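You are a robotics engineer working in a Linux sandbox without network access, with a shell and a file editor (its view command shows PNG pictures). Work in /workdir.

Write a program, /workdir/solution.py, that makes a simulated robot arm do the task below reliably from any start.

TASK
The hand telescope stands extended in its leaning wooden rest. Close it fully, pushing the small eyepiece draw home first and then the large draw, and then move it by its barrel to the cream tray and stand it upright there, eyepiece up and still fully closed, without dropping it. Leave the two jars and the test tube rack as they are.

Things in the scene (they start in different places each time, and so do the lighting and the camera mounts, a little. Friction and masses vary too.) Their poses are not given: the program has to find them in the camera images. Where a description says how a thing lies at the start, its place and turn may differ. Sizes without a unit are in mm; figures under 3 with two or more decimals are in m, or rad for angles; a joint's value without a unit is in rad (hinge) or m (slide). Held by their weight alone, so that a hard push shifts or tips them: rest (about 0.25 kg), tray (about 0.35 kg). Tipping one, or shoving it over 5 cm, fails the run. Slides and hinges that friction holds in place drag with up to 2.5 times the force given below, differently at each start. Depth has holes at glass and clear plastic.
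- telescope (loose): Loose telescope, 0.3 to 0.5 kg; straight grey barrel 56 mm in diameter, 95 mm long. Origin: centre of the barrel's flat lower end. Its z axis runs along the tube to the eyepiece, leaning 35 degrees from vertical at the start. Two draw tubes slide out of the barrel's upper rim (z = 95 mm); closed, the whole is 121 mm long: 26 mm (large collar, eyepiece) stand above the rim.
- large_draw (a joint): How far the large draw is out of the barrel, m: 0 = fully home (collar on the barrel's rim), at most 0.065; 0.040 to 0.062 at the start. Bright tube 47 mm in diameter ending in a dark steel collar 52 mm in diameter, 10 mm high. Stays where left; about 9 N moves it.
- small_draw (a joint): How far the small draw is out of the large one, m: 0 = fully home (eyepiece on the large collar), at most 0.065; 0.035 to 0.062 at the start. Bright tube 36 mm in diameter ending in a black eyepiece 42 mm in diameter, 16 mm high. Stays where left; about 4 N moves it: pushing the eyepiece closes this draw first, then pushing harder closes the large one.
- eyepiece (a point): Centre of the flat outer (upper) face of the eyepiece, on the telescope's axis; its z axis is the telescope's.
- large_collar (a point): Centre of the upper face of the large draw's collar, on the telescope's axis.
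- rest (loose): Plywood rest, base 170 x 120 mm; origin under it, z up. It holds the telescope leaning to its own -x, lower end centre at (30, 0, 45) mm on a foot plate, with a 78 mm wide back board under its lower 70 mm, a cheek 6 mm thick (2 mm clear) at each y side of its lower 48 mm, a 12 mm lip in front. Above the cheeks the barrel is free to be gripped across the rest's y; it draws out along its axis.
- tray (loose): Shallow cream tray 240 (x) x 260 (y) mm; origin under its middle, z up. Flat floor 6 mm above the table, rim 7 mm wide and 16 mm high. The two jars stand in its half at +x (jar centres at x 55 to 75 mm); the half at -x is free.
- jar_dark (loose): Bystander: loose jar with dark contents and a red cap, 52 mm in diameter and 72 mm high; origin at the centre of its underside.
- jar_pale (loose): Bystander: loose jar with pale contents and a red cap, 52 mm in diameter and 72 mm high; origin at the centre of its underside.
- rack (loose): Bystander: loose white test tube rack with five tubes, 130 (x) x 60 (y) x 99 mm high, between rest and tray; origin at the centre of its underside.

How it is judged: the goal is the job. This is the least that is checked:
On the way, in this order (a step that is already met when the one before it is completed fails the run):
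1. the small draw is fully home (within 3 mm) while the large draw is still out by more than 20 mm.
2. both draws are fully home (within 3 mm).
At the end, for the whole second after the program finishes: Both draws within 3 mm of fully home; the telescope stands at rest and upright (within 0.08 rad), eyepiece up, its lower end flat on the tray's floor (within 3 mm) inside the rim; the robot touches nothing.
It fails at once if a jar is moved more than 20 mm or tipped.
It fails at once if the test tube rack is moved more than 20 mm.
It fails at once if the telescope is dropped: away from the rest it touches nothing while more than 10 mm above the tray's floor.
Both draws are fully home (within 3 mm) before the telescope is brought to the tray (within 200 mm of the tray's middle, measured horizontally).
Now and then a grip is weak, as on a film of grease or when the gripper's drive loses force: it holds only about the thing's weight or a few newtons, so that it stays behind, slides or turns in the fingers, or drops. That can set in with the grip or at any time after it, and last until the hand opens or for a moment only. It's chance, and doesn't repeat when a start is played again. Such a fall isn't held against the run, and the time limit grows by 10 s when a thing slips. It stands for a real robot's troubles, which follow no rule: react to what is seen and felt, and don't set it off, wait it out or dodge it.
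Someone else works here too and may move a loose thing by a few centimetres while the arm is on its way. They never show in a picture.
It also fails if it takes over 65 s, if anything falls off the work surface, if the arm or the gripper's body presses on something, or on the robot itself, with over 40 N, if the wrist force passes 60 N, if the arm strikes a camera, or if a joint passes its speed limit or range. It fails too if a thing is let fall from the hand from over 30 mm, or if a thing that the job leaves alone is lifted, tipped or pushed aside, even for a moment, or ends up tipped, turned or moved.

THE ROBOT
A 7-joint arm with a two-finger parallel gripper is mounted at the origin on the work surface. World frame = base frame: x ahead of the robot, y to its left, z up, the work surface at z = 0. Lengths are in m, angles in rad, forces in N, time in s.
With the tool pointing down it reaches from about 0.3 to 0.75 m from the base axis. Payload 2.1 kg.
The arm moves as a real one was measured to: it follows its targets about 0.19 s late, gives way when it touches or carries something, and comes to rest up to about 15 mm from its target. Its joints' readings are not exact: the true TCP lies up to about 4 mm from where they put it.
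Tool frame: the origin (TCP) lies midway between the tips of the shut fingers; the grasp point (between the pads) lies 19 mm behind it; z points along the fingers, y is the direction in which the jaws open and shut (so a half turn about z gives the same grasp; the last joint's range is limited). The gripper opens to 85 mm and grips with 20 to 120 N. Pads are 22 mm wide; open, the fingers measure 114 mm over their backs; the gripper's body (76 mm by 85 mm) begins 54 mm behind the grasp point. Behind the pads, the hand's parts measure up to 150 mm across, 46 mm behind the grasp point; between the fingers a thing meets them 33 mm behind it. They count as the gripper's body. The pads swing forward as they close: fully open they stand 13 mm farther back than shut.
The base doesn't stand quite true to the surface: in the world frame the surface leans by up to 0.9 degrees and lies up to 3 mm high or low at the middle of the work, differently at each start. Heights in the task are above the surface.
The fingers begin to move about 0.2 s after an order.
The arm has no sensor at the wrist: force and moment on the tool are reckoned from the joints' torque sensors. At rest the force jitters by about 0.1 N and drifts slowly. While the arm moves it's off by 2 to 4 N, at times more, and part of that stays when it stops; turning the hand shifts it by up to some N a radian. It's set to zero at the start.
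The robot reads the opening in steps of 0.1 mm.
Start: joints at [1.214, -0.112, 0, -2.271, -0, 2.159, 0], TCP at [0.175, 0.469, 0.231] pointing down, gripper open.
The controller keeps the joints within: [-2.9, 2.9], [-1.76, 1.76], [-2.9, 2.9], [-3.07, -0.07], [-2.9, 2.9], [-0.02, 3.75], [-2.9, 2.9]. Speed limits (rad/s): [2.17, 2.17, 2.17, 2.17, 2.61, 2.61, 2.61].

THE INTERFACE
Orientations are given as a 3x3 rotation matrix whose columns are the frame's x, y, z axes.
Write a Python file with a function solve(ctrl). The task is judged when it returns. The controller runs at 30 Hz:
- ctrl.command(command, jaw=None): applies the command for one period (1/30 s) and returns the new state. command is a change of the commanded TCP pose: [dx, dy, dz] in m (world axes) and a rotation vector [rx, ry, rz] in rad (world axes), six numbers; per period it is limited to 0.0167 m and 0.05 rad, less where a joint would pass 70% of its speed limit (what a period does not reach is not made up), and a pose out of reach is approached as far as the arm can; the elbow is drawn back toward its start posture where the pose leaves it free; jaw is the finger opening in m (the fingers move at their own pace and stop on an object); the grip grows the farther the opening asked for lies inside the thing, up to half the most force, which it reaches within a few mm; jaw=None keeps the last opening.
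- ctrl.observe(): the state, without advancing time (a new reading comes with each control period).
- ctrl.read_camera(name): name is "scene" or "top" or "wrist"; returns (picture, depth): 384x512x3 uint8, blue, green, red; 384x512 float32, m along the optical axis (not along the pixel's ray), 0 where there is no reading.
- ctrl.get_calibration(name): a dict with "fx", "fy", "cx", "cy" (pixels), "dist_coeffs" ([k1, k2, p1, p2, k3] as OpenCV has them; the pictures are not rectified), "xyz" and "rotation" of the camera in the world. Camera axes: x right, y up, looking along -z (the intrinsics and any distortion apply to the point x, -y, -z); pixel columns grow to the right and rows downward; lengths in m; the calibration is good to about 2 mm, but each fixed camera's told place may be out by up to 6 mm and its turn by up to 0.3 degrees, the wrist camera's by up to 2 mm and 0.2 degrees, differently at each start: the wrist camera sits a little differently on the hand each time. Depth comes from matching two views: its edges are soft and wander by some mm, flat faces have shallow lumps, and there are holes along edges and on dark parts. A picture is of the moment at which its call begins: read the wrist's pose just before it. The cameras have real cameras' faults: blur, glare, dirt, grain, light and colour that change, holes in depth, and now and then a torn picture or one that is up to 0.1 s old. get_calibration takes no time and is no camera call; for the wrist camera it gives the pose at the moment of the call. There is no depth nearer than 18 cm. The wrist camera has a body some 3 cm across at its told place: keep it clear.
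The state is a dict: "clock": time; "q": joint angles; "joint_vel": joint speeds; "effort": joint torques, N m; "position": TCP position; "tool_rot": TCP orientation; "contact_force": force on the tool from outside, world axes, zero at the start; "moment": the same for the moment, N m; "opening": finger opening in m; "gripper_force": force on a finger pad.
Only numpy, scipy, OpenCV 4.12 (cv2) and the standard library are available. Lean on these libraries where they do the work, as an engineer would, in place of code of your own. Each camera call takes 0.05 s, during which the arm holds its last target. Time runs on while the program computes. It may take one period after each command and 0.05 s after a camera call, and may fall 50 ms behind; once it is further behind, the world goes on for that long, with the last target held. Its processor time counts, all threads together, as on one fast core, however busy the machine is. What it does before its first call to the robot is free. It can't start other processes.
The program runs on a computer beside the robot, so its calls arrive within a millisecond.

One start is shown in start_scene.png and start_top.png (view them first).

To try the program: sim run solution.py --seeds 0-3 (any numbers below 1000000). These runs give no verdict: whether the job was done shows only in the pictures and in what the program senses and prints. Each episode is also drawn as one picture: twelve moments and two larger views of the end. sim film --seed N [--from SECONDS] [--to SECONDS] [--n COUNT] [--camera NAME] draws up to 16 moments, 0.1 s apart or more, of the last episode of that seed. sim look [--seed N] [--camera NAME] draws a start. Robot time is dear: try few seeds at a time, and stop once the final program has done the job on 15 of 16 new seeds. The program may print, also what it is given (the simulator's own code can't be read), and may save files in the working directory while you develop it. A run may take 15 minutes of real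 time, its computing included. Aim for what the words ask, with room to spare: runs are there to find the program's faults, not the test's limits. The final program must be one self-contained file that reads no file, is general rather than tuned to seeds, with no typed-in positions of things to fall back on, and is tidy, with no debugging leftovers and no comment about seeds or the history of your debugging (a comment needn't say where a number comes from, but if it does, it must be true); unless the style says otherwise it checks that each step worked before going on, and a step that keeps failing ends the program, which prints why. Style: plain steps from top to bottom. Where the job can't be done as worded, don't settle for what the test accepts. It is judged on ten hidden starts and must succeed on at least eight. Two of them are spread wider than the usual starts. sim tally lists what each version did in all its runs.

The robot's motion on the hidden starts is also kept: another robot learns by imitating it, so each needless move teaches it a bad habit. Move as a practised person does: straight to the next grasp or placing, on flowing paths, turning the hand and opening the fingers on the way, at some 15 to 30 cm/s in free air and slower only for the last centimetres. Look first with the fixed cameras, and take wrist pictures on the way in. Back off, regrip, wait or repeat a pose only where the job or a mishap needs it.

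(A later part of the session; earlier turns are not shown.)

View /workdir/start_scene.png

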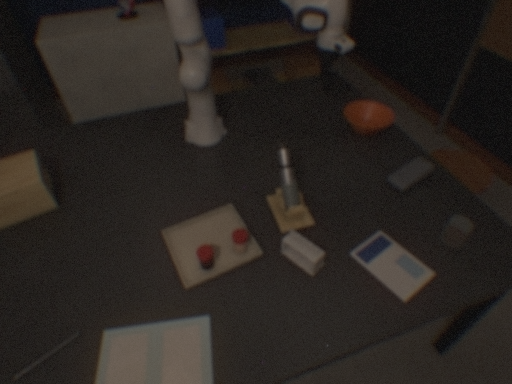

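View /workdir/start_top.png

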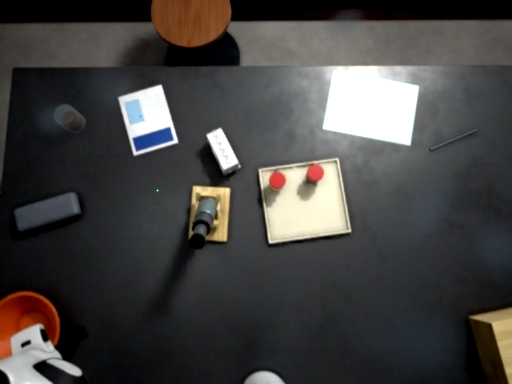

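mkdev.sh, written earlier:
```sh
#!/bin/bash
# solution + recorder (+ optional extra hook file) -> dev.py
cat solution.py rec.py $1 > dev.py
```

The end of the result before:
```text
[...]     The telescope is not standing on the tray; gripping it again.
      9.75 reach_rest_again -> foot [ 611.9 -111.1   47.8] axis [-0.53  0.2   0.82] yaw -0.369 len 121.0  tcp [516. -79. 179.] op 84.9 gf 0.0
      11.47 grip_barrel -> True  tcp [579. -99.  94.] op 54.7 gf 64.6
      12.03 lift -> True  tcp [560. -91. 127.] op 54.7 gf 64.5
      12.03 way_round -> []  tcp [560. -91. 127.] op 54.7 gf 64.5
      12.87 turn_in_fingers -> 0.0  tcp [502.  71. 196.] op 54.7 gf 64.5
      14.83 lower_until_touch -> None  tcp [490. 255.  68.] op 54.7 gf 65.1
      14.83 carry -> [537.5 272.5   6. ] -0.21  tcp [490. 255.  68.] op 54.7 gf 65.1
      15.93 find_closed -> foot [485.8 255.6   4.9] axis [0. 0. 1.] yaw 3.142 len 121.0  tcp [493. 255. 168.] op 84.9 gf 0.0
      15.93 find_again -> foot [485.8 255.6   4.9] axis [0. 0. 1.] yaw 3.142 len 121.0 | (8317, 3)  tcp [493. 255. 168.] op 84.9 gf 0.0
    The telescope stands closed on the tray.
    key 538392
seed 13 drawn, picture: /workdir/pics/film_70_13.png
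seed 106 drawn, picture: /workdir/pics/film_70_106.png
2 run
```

```bash
cd /workdir && md5sum solution.py && sim run solution.py --seeds 2000-2003 2>&1
```

```text
7fe9f1ec647d0c4fba6b2fb2841c39f4  solution.py
seed 2000: ran (15.4 s)
  peaks (forces smoothed over 0.04 s; joint_speed as a share of its limit): {'wrist_N': 19.06, 'joint_speed': 0.38}
  printed:
    The telescope stands closed on the tray.
seed 2001: ran (14.59 s, 0.07 s of it while the program computed)
  peaks (forces smoothed over 0.04 s; joint_speed as a share of its limit): {'wrist_N': 20.29, 'joint_speed': 0.41}
  printed:
    The telescope stands closed on the tray.
seed 2002: ran (19.47 s, 0.06 s of it while the program computed)
  peaks (forces smoothed over 0.04 s; joint_speed as a share of its limit): {'wrist_N': 16.6, 'joint_speed': 0.43}
  printed:
    The telescope is not standing on the tray; gripping it again.
    The telescope stands closed on the tray.
seed 2003: ran (14.72 s)
  peaks (forces smoothed over 0.04 s; joint_speed as a share of its limit): {'wrist_N': 19.3, 'joint_speed': 0.39}
  printed:
    The telescope stands closed on the tray.
seed 2000 drawn, picture: /workdir/pics/film_74_2000.png
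seed 2001 drawn, picture: /workdir/pics/film_74_2001.png
seed 2002 drawn, picture: /workdir/pics/film_74_2002.png
seed 2003 drawn, picture: /workdir/pics/film_74_2003.png
4 run
```

View /workdir/pics/film_74_2002.png

View /workdir/pics/film_74_2000.png

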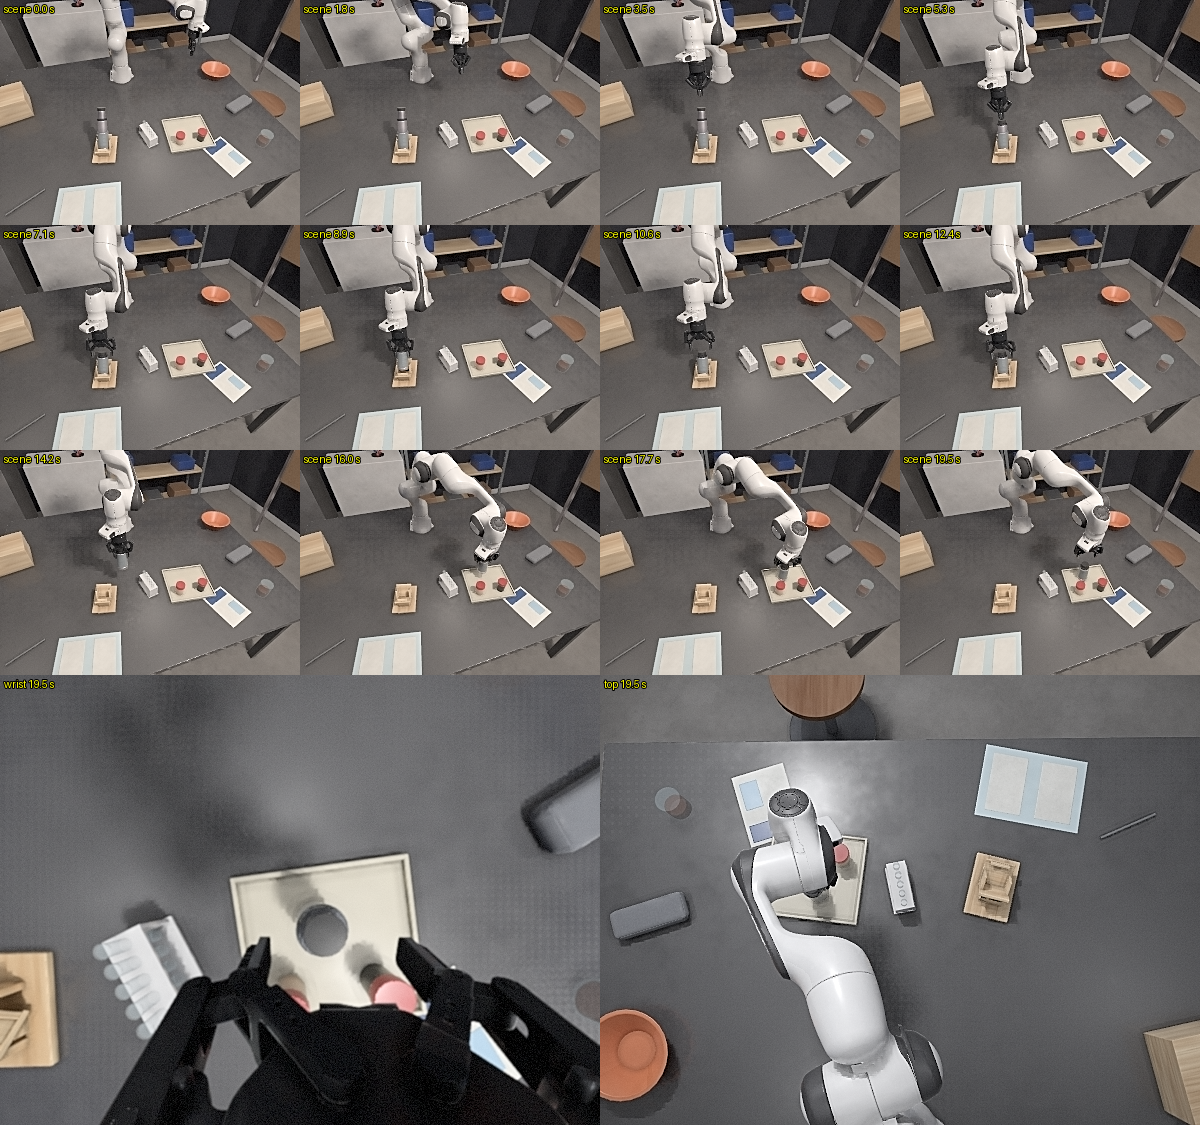

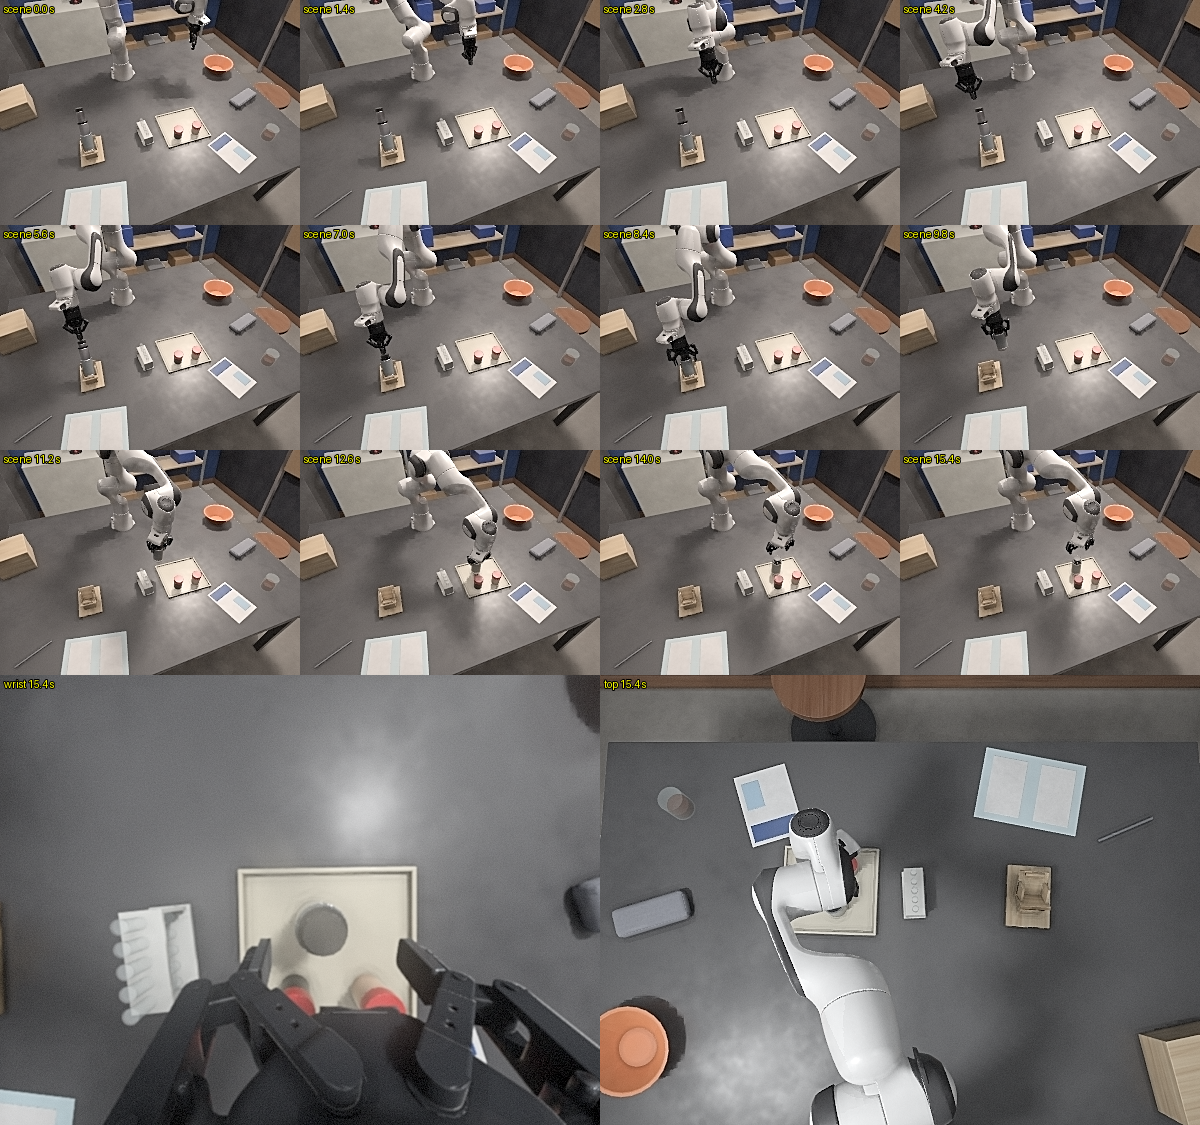

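```bash
cd /workdir && sim film --seed 2002 --from 7.4 --to 10.4 --n 16 --camera wrist; sim run solution.py --seeds 2004-2007 2>&1
```

```text
picture: /workdir/pics/part_4_2002.png
seed 2004: ran (15.19 s, 0.07 s of it while the program computed)
  peaks (forces smoothed over 0.04 s; joint_speed as a share of its limit): {'wrist_N': 18.51, 'joint_speed': 0.39}
  printed:
    The telescope stands closed on the tray.
seed 2005: ran (13.42 s)
  peaks (forces smoothed over 0.04 s; joint_speed as a share of its limit): {'wrist_N': 16.76, 'joint_speed': 0.36}
  printed:
    The telescope stands closed on the tray.
seed 2006: ran (13.0 s)
  peaks (forces smoothed over 0.04 s; joint_speed as a share of its limit): {'wrist_N': 17.09, 'joint_speed': 0.47}
  printed:
    The telescope stands closed on the tray.
seed 2007: ran (14.62 s, 0.05 s of it while the program computed)
  peaks (forces smoothed over 0.04 s; joint_speed as a share of its limit): {'wrist_N': 17.58, 'joint_speed': 0.45}
  printed:
    The telescope stands closed on the tray.
seed 2004 drawn, picture: /workdir/pics/film_78_2004.png
seed 2005 drawn, picture: /workdir/pics/film_78_2005.png
seed 2006 drawn, picture: /workdir/pics/film_78_2006.png
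seed 2007 drawn, picture: /workdir/pics/film_78_2007.png
4 run
```

View /workdir/pics/part_4_2002.png

```bash
cd /workdir && sim run solution.py --seeds 2008-2011 2>&1
```

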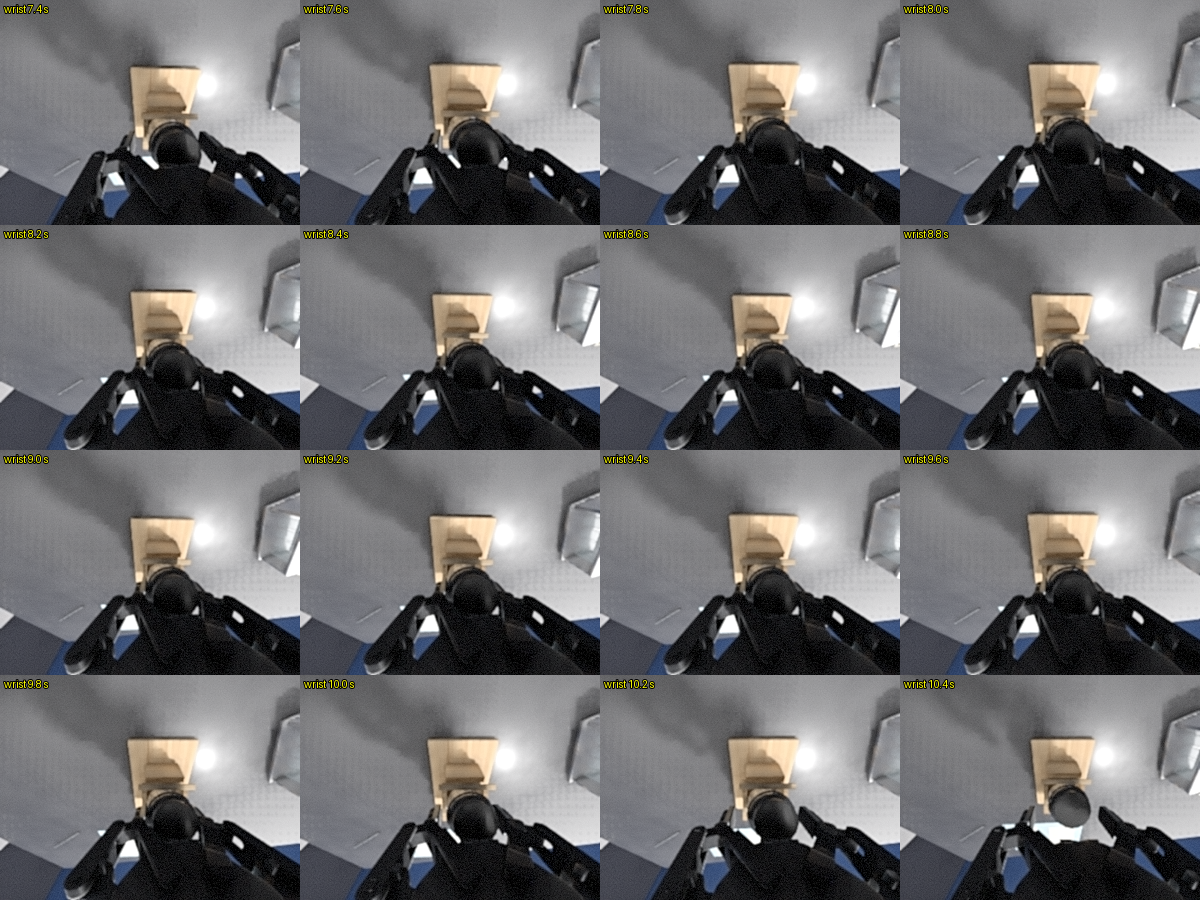

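```text
seed 2008: ran (14.71 s, 0.14 s of it while the program computed)
  peaks (forces smoothed over 0.04 s; joint_speed as a share of its limit): {'wrist_N': 18.88, 'joint_speed': 0.42}
  printed:
    The telescope stands closed on the tray.
seed 2009: ran (12.9 s, 0.07 s of it while the program computed)
  peaks (forces smoothed over 0.04 s; joint_speed as a share of its limit): {'wrist_N': 16.17, 'joint_speed': 0.41}
  printed:
    The telescope stands closed on the tray.
seed 2010: ran (14.13 s, 0.05 s of it while the program computed)
  peaks (forces smoothed over 0.04 s; joint_speed as a share of its limit): {'wrist_N': 19.79, 'joint_speed': 0.46}
  printed:
    The telescope stands closed on the tray.
seed 2011: ran (13.99 s, 0.07 s of it while the program computed)
  peaks (forces smoothed over 0.04 s; joint_speed as a share of its limit): {'wrist_N': 17.46, 'joint_speed': 0.39}
  printed:
    The telescope stands closed on the tray.
seed 2008 drawn, picture: /workdir/pics/film_82_2008.png
seed 2009 drawn, picture: /workdir/pics/film_82_2009.png
seed 2010 drawn, picture: /workdir/pics/film_82_2010.png
seed 2011 drawn, picture: /workdir/pics/film_82_2011.png
4 run
```

```bash
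cd /workdir && ./mkdev.sh && sim run dev.py --seeds 2002 2>&1 | cut -c1-170; cat an.py | head -30
```

```text
seed 2002: ran (14.35 s, 0.08 s of it while the program computed)
  peaks (forces smoothed over 0.04 s; joint_speed as a share of its limit): {'wrist_N': 16.46, 'joint_speed': 0.43}
  printed:
      0.00 survey -> foot [ 645.8 -239.5   45. ] axis [-0.55  0.16  0.82] yaw -0.284 len 217.4 | [652.5 247.5   6. ] -0.14 | (6975, 3)  tcp [174. 468. 229.] op 85.4 gf 0.
      3.98 reach_eyepiece -> foot [ 649.3 -253.6   40.6] axis [-0.54  0.17  0.82] yaw -0.298 len 221.9  tcp [ 515. -212.  237.] op 0.0 gf 0.0
      5.42 large_draw_is_in -> False  tcp [ 557. -225.  168.] op -0.0 gf 4.9
      6.07 push_home -> True  tcp [ 573. -231.  144.] op -0.0 gf 7.1
      6.20 close_draws -> foot [ 648.5 -247.9   46.8] axis [-0.55  0.16  0.82] yaw -0.283 len 121.0  tcp [ 574. -232.  146.] op 0.0 gf 0.0
      7.78 grip_barrel -> True  tcp [ 615. -238.   93.] op 54.8 gf 64.6
      8.35 lift -> True  tcp [ 596. -232.  126.] op 54.8 gf 64.9
      8.35 way_round -> [array([0.506, 0.007, 0.19 ])]  tcp [ 596. -232.  126.] op 54.8 gf 64.9
      9.78 turn_in_fingers -> 0.0  tcp [548.  49. 186.] op 54.8 gf 64.8
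      11.85 lower_until_touch -> None  tcp [603. 232.  65.] op 54.8 gf 65.6
      11.85 carry -> [647.5 247.5   6. ] -0.14  tcp [603. 232.  65.] op 54.8 gf 65.6
      12.95 find_closed -> foot [602.9 237.2   3.9] axis [0. 0. 1.] yaw 3.142 len 121.0  tcp [606. 232. 165.] op 84.9 gf 0.0
      12.95 find_again -> foot [602.9 237.2   3.9] axis [0. 0. 1.] yaw 3.142 len 121.0 | (8964, 3)  tcp [606. 232. 165.] op 84.9 gf 0.0
    The telescope stands closed on the tray.
    key 943599
seed 2002 drawn, picture: /workdir/pics/film_83_2002.png
1 run
import pickle,sys,numpy as np
from scipy.spatial.transform import Rotation as Rot
np.set_printoptions(precision=1,suppress=True,linewidth=220,formatter={'float':lambda v:'%6.1f'%v})
log,fr=pickle.load(open('data/r%s.pkl'%sys.argv[1],'rb')); t0,t1,k=float(sys.argv[2]),float(sys.argv[3]),int(sys.argv[4])
C=fr[0][2]['position']+np.cumsum([l[1][:3] for l in log],0)
I=[i for i,l in enumerate(log) if t0<=l[0]['clock']<=t1]; R=log[I[len(I)//2]][0]['tool_rot'] if len(sys.argv)<6 else np.eye(3); o=log[I[0]][0]['position'] if len(sys.argv)<6 else 0
for i in I[::k]:
    s=log[i][0]; print('%.2f'%s['clock'],'pos',(s['position']-o)@R*1000,'cmd',(C[i]-o)@R*1000,'F',s['contact_force']@R,'op %.1f gf %.0f'%(s['opening']*1000,s['gripper_force']), np.degrees(s['q']).round() if len(sys.argv)>5 else '')
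```

```bash
cd /workdir && python3 - <<'E'
import pickle,glob,numpy as np,os
for f in sorted(glob.glob('data/r*.pkl'),key=os.path.getmtime)[-14:]:
    log,fr=pickle.load(open(f,'rb'))
    g=np.array([l[0]['gripper_force'] for l in log]); o=np.array([l[0]['opening'] for l in log])
    i=np.argmax((g>55)&(o>.05))
    if i: print(f, 'min pad force in 3 s after grip %.0f'%g[i:i+85].min(), 'opening %.1f-%.1f'%(1e3*o[i:i+85].min(),1e3*o[i:i+85].max()))
E
sim run solution.py --seeds 2012-2015 2>&1
```

```text
data/r801489.pkl min pad force in 3 s after grip 0 opening 46.0-84.9
data/r852740.pkl min pad force in 3 s after grip 0 opening 54.7-58.0
data/r611576.pkl min pad force in 3 s after grip 0 opening 46.0-84.9
data/r565787.pkl min pad force in 3 s after grip 64 opening 54.6-54.6
data/r433643.pkl min pad force in 3 s after grip 64 opening 54.6-54.6
data/r822396.pkl min pad force in 3 s after grip 65 opening 54.8-54.8
data/r667175.pkl min pad force in 3 s after grip 65 opening 54.8-54.8
data/r306985.pkl min pad force in 3 s after grip 64 opening 54.8-54.8
data/r534476.pkl min pad force in 3 s after grip 65 opening 54.7-54.7
data/r739796.pkl min pad force in 3 s after grip 64 opening 54.8-54.8
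data/r538392.pkl min pad force in 3 s after grip 0 opening 50.4-84.9
data/r787392.pkl min pad force in 3 s after grip 0 opening 51.3-84.9
data/r943599.pkl min pad force in 3 s after grip 65 opening 54.8-54.8
seed 2012: ran (12.48 s, 0.07 s of it while the program computed)
  peaks (forces smoothed over 0.04 s; joint_speed as a share of its limit): {'wrist_N': 17.31, 'joint_speed': 0.44}
  printed:
    The telescope stands closed on the tray.
seed 2013: ran (13.88 s, 0.17 s of it while the program computed)
  peaks (forces smoothed over 0.04 s; joint_speed as a share of its limit): {'wrist_N': 16.68, 'joint_speed': 0.46}
  printed:
    The telescope stands closed on the tray.
seed 2014: ran (12.62 s, 0.07 s of it while the program computed)
  peaks (forces smoothed over 0.04 s; joint_speed as a share of its limit): {'wrist_N': 17.37, 'joint_speed': 0.44}
  printed:
    The telescope stands closed on the tray.
seed 2015: ran (15.46 s, 0.07 s of it while the program computed)
  peaks (forces smoothed over 0.04 s; joint_speed as a share of its limit): {'wrist_N': 18.7, 'joint_speed': 0.43}
  printed:
    The telescope has turned -10 degrees in the fingers.
    The telescope stands closed on the tray.
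seed 2012 drawn, picture: /workdir/pics/film_87_2012.png
seed 2013 drawn, picture: /workdir/pics/film_87_2013.png
seed 2014 drawn, picture: /workdir/pics/film_87_2014.png
seed 2015 drawn, picture: /workdir/pics/film_87_2015.png
4 run
```

```bash
cd /workdir && sim film --seed 2015 --from 11.5 --to 15.4 --n 16 --camera scene; python3 - <<'E'
import cv2,glob,numpy as np
T=[]
for s in range(2000,2016):
    f=[g for g in glob.glob(f'pics/film_*_{s}.png') if 'film_83' not in g][0]
    im=cv2.imread(f)
    a=cv2.resize(im[520:640,960:1160],(333,200),interpolation=cv2.INTER_CUBIC); b=cv2.resize(im[790:1050,170:480],(238,200))
    t=np.hstack([a,b]); cv2.putText(t,str(s),(4,18),0,.6,(0,255,255),2); T.append(t)
T+= [np.zeros_like(T[0])]*2
cv2.imwrite('ends.png',np.vstack([np.hstack(T[i:i+3]) for i in range(0,18,3)]))
E
ls -t pics | head -2; sim tally | tail -8; md5sum solution.py
```

View /workdir/ends.png

```text
picture: /workdir/pics/part_5_2015.png
part_5_2015.png
film_87_2015.png
version 12, dev.py: 1 runs, on seeds 14; peak wrist force 18 N, highest fall 0 mm, largest shift of a thing to be left alone 0 mm
version 13, dev.py: 6 runs, on seeds 3,5,12-13,15-16; peak wrist force 21 N, highest fall 109 mm, largest shift of a thing to be left alone 0 mm
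version 14, dev.py: 4 runs, on seeds 12-13,15-16; peak wrist force 21 N, highest fall 88 mm, largest shift of a thing to be left alone 0 mm
version 15, dev.py: 1 runs, on seeds 6; peak wrist force 19 N, highest fall 0 mm, largest shift of a thing to be left alone 0 mm
version 16, dev.py: 8 runs, on seeds 0,100-106; peak wrist force 20 N, highest fall 0 mm, largest shift of a thing to be left alone 0 mm
version 17, dev.py: 2 runs, on seeds 13,106; peak wrist force 21 N, highest fall 0 mm, largest shift of a thing to be left alone 0 mm
version 18, solution.py as it stands: 16 runs, on seeds 2000-2015; peak wrist force 20 N, highest fall 0 mm, largest shift of a thing to be left alone 0 mm
version 19, dev.py: 1 runs, on seeds 2002; peak wrist force 16 N, highest fall 0 mm, largest shift of a thing to be left alone 0 mm
7fe9f1ec647d0c4fba6b2fb2841c39f4  solution.py
```

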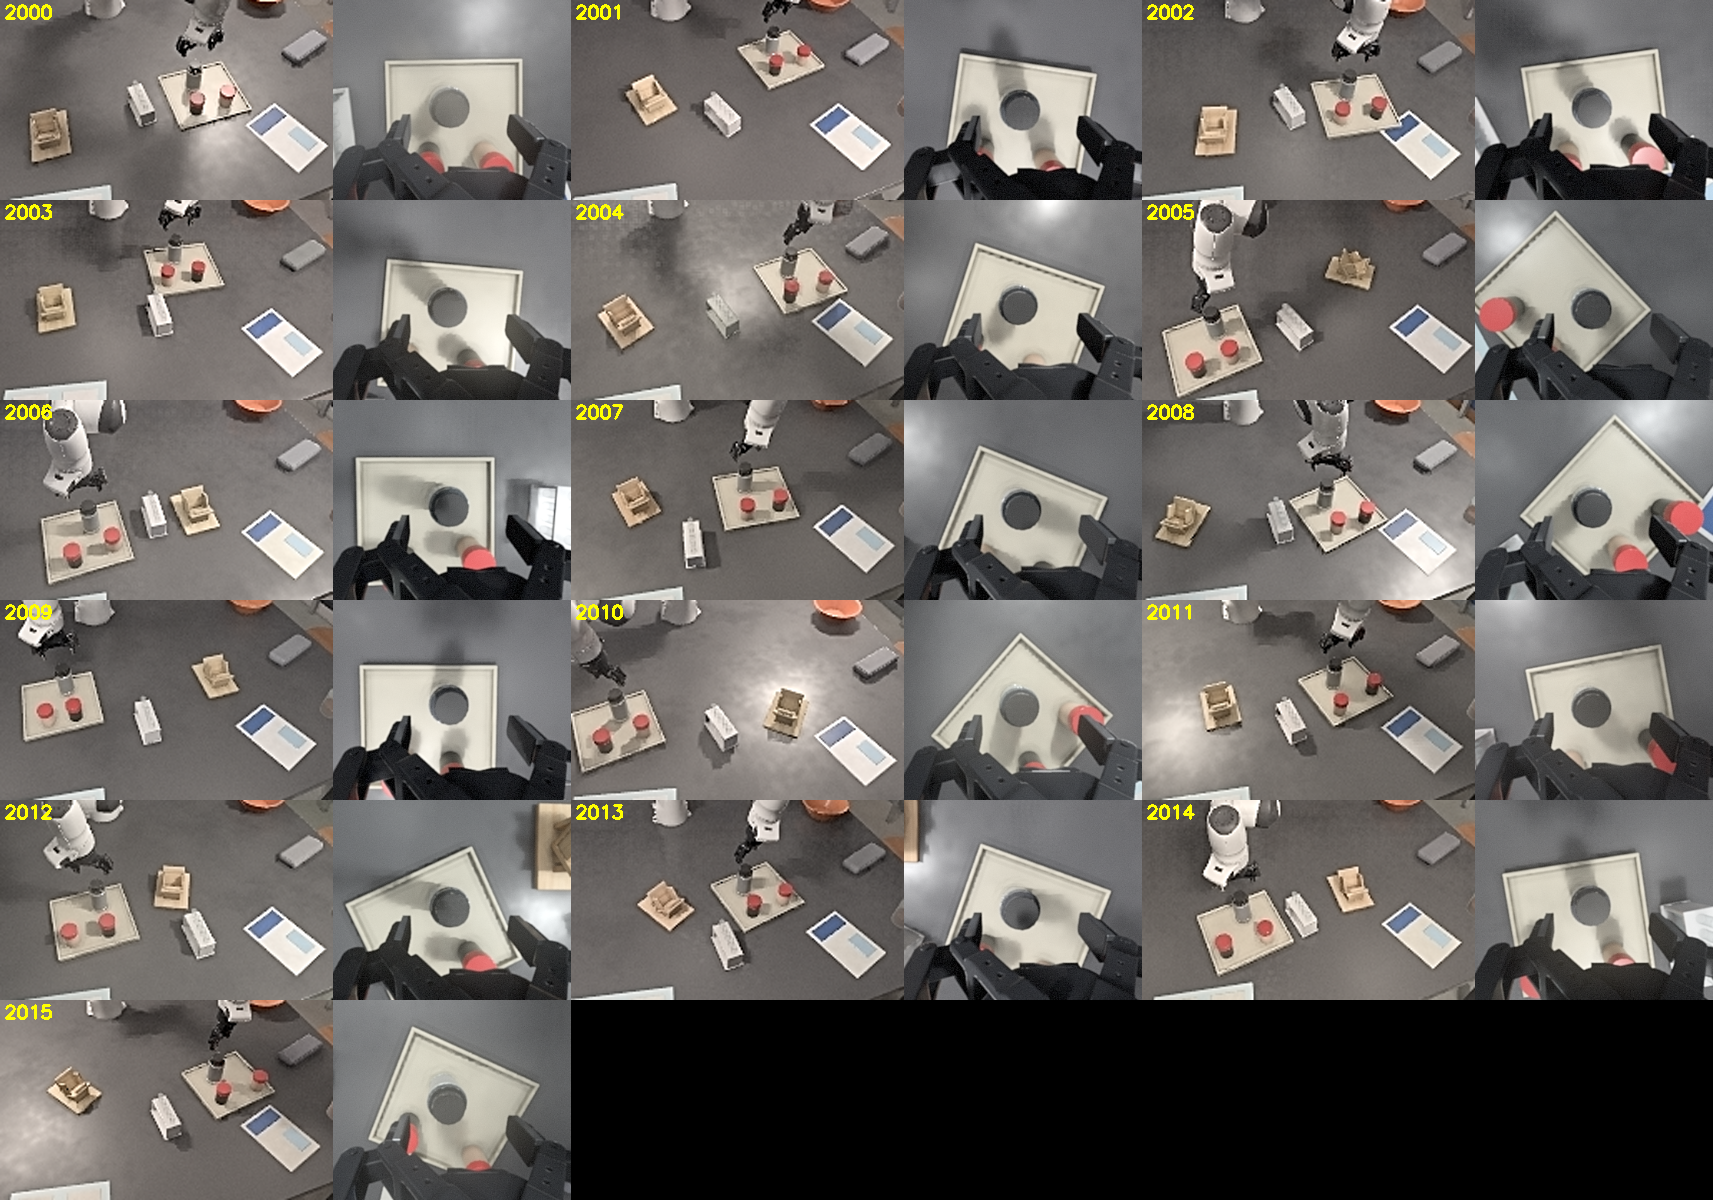

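```bash
cd /workdir && sim film --seed 2015 --from 7.8 --to 15.3 --n 16 --camera wrist; sim tally | head -12
```

View /workdir/pics/part_6_2015.png

```text
picture: /workdir/pics/part_6_2015.png
versions 1-7: 28 runs
version 8, dev.py: 4 runs, on seeds 3,5,8-9; peak wrist force 20 N, highest fall 0 mm, largest shift of a thing to be left alone 0 mm
version 9, dev.py: 8 runs, on seeds 0,3,5,12-16; peak wrist force 21 N, highest fall 0 mm, largest shift of a thing to be left alone 0 mm
version 10, dev.py: 4 runs, on seeds 12-13,15-16; peak wrist force 22 N, highest fall 94 mm, largest shift of a thing to be left alone 1 mm
version 11, dev.py: 4 runs, on seeds 12-13,15-16; peak wrist force 21 N, highest fall 26 mm, largest shift of a thing to be left alone 0 mm
version 12, dev.py: 1 runs, on seeds 14; peak wrist force 18 N, highest fall 0 mm, largest shift of a thing to be left alone 0 mm
version 13, dev.py: 6 runs, on seeds 3,5,12-13,15-16; peak wrist force 21 N, highest fall 109 mm, largest shift of a thing to be left alone 0 mm
version 14, dev.py: 4 runs, on seeds 12-13,15-16; peak wrist force 21 N, highest fall 88 mm, largest shift of a thing to be left alone 0 mm
version 15, dev.py: 1 runs, on seeds 6; peak wrist force 19 N, highest fall 0 mm, largest shift of a thing to be left alone 0 mm
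version 16, dev.py: 8 runs, on seeds 0,100-106; peak wrist force 20 N, highest fall 0 mm, largest shift of a thing to be left alone 0 mm
version 17, dev.py: 2 runs, on seeds 13,106; peak wrist force 21 N, highest fall 0 mm, largest shift of a thing to be left alone 0 mm
version 18, solution.py as it stands: 16 runs, on seeds 2000-2015; peak wrist force 20 N, highest fall 0 mm, largest shift of a thing to be left alone 0 mm
```

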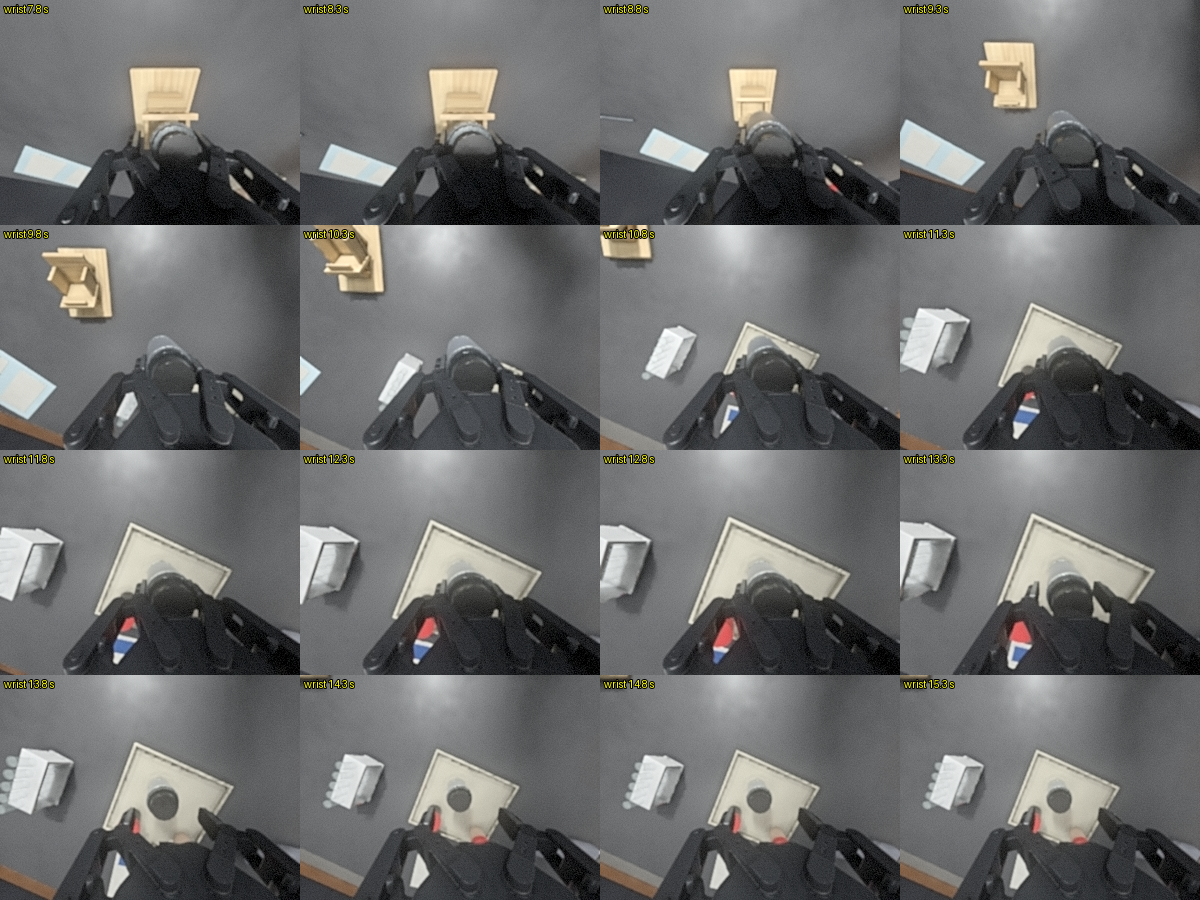

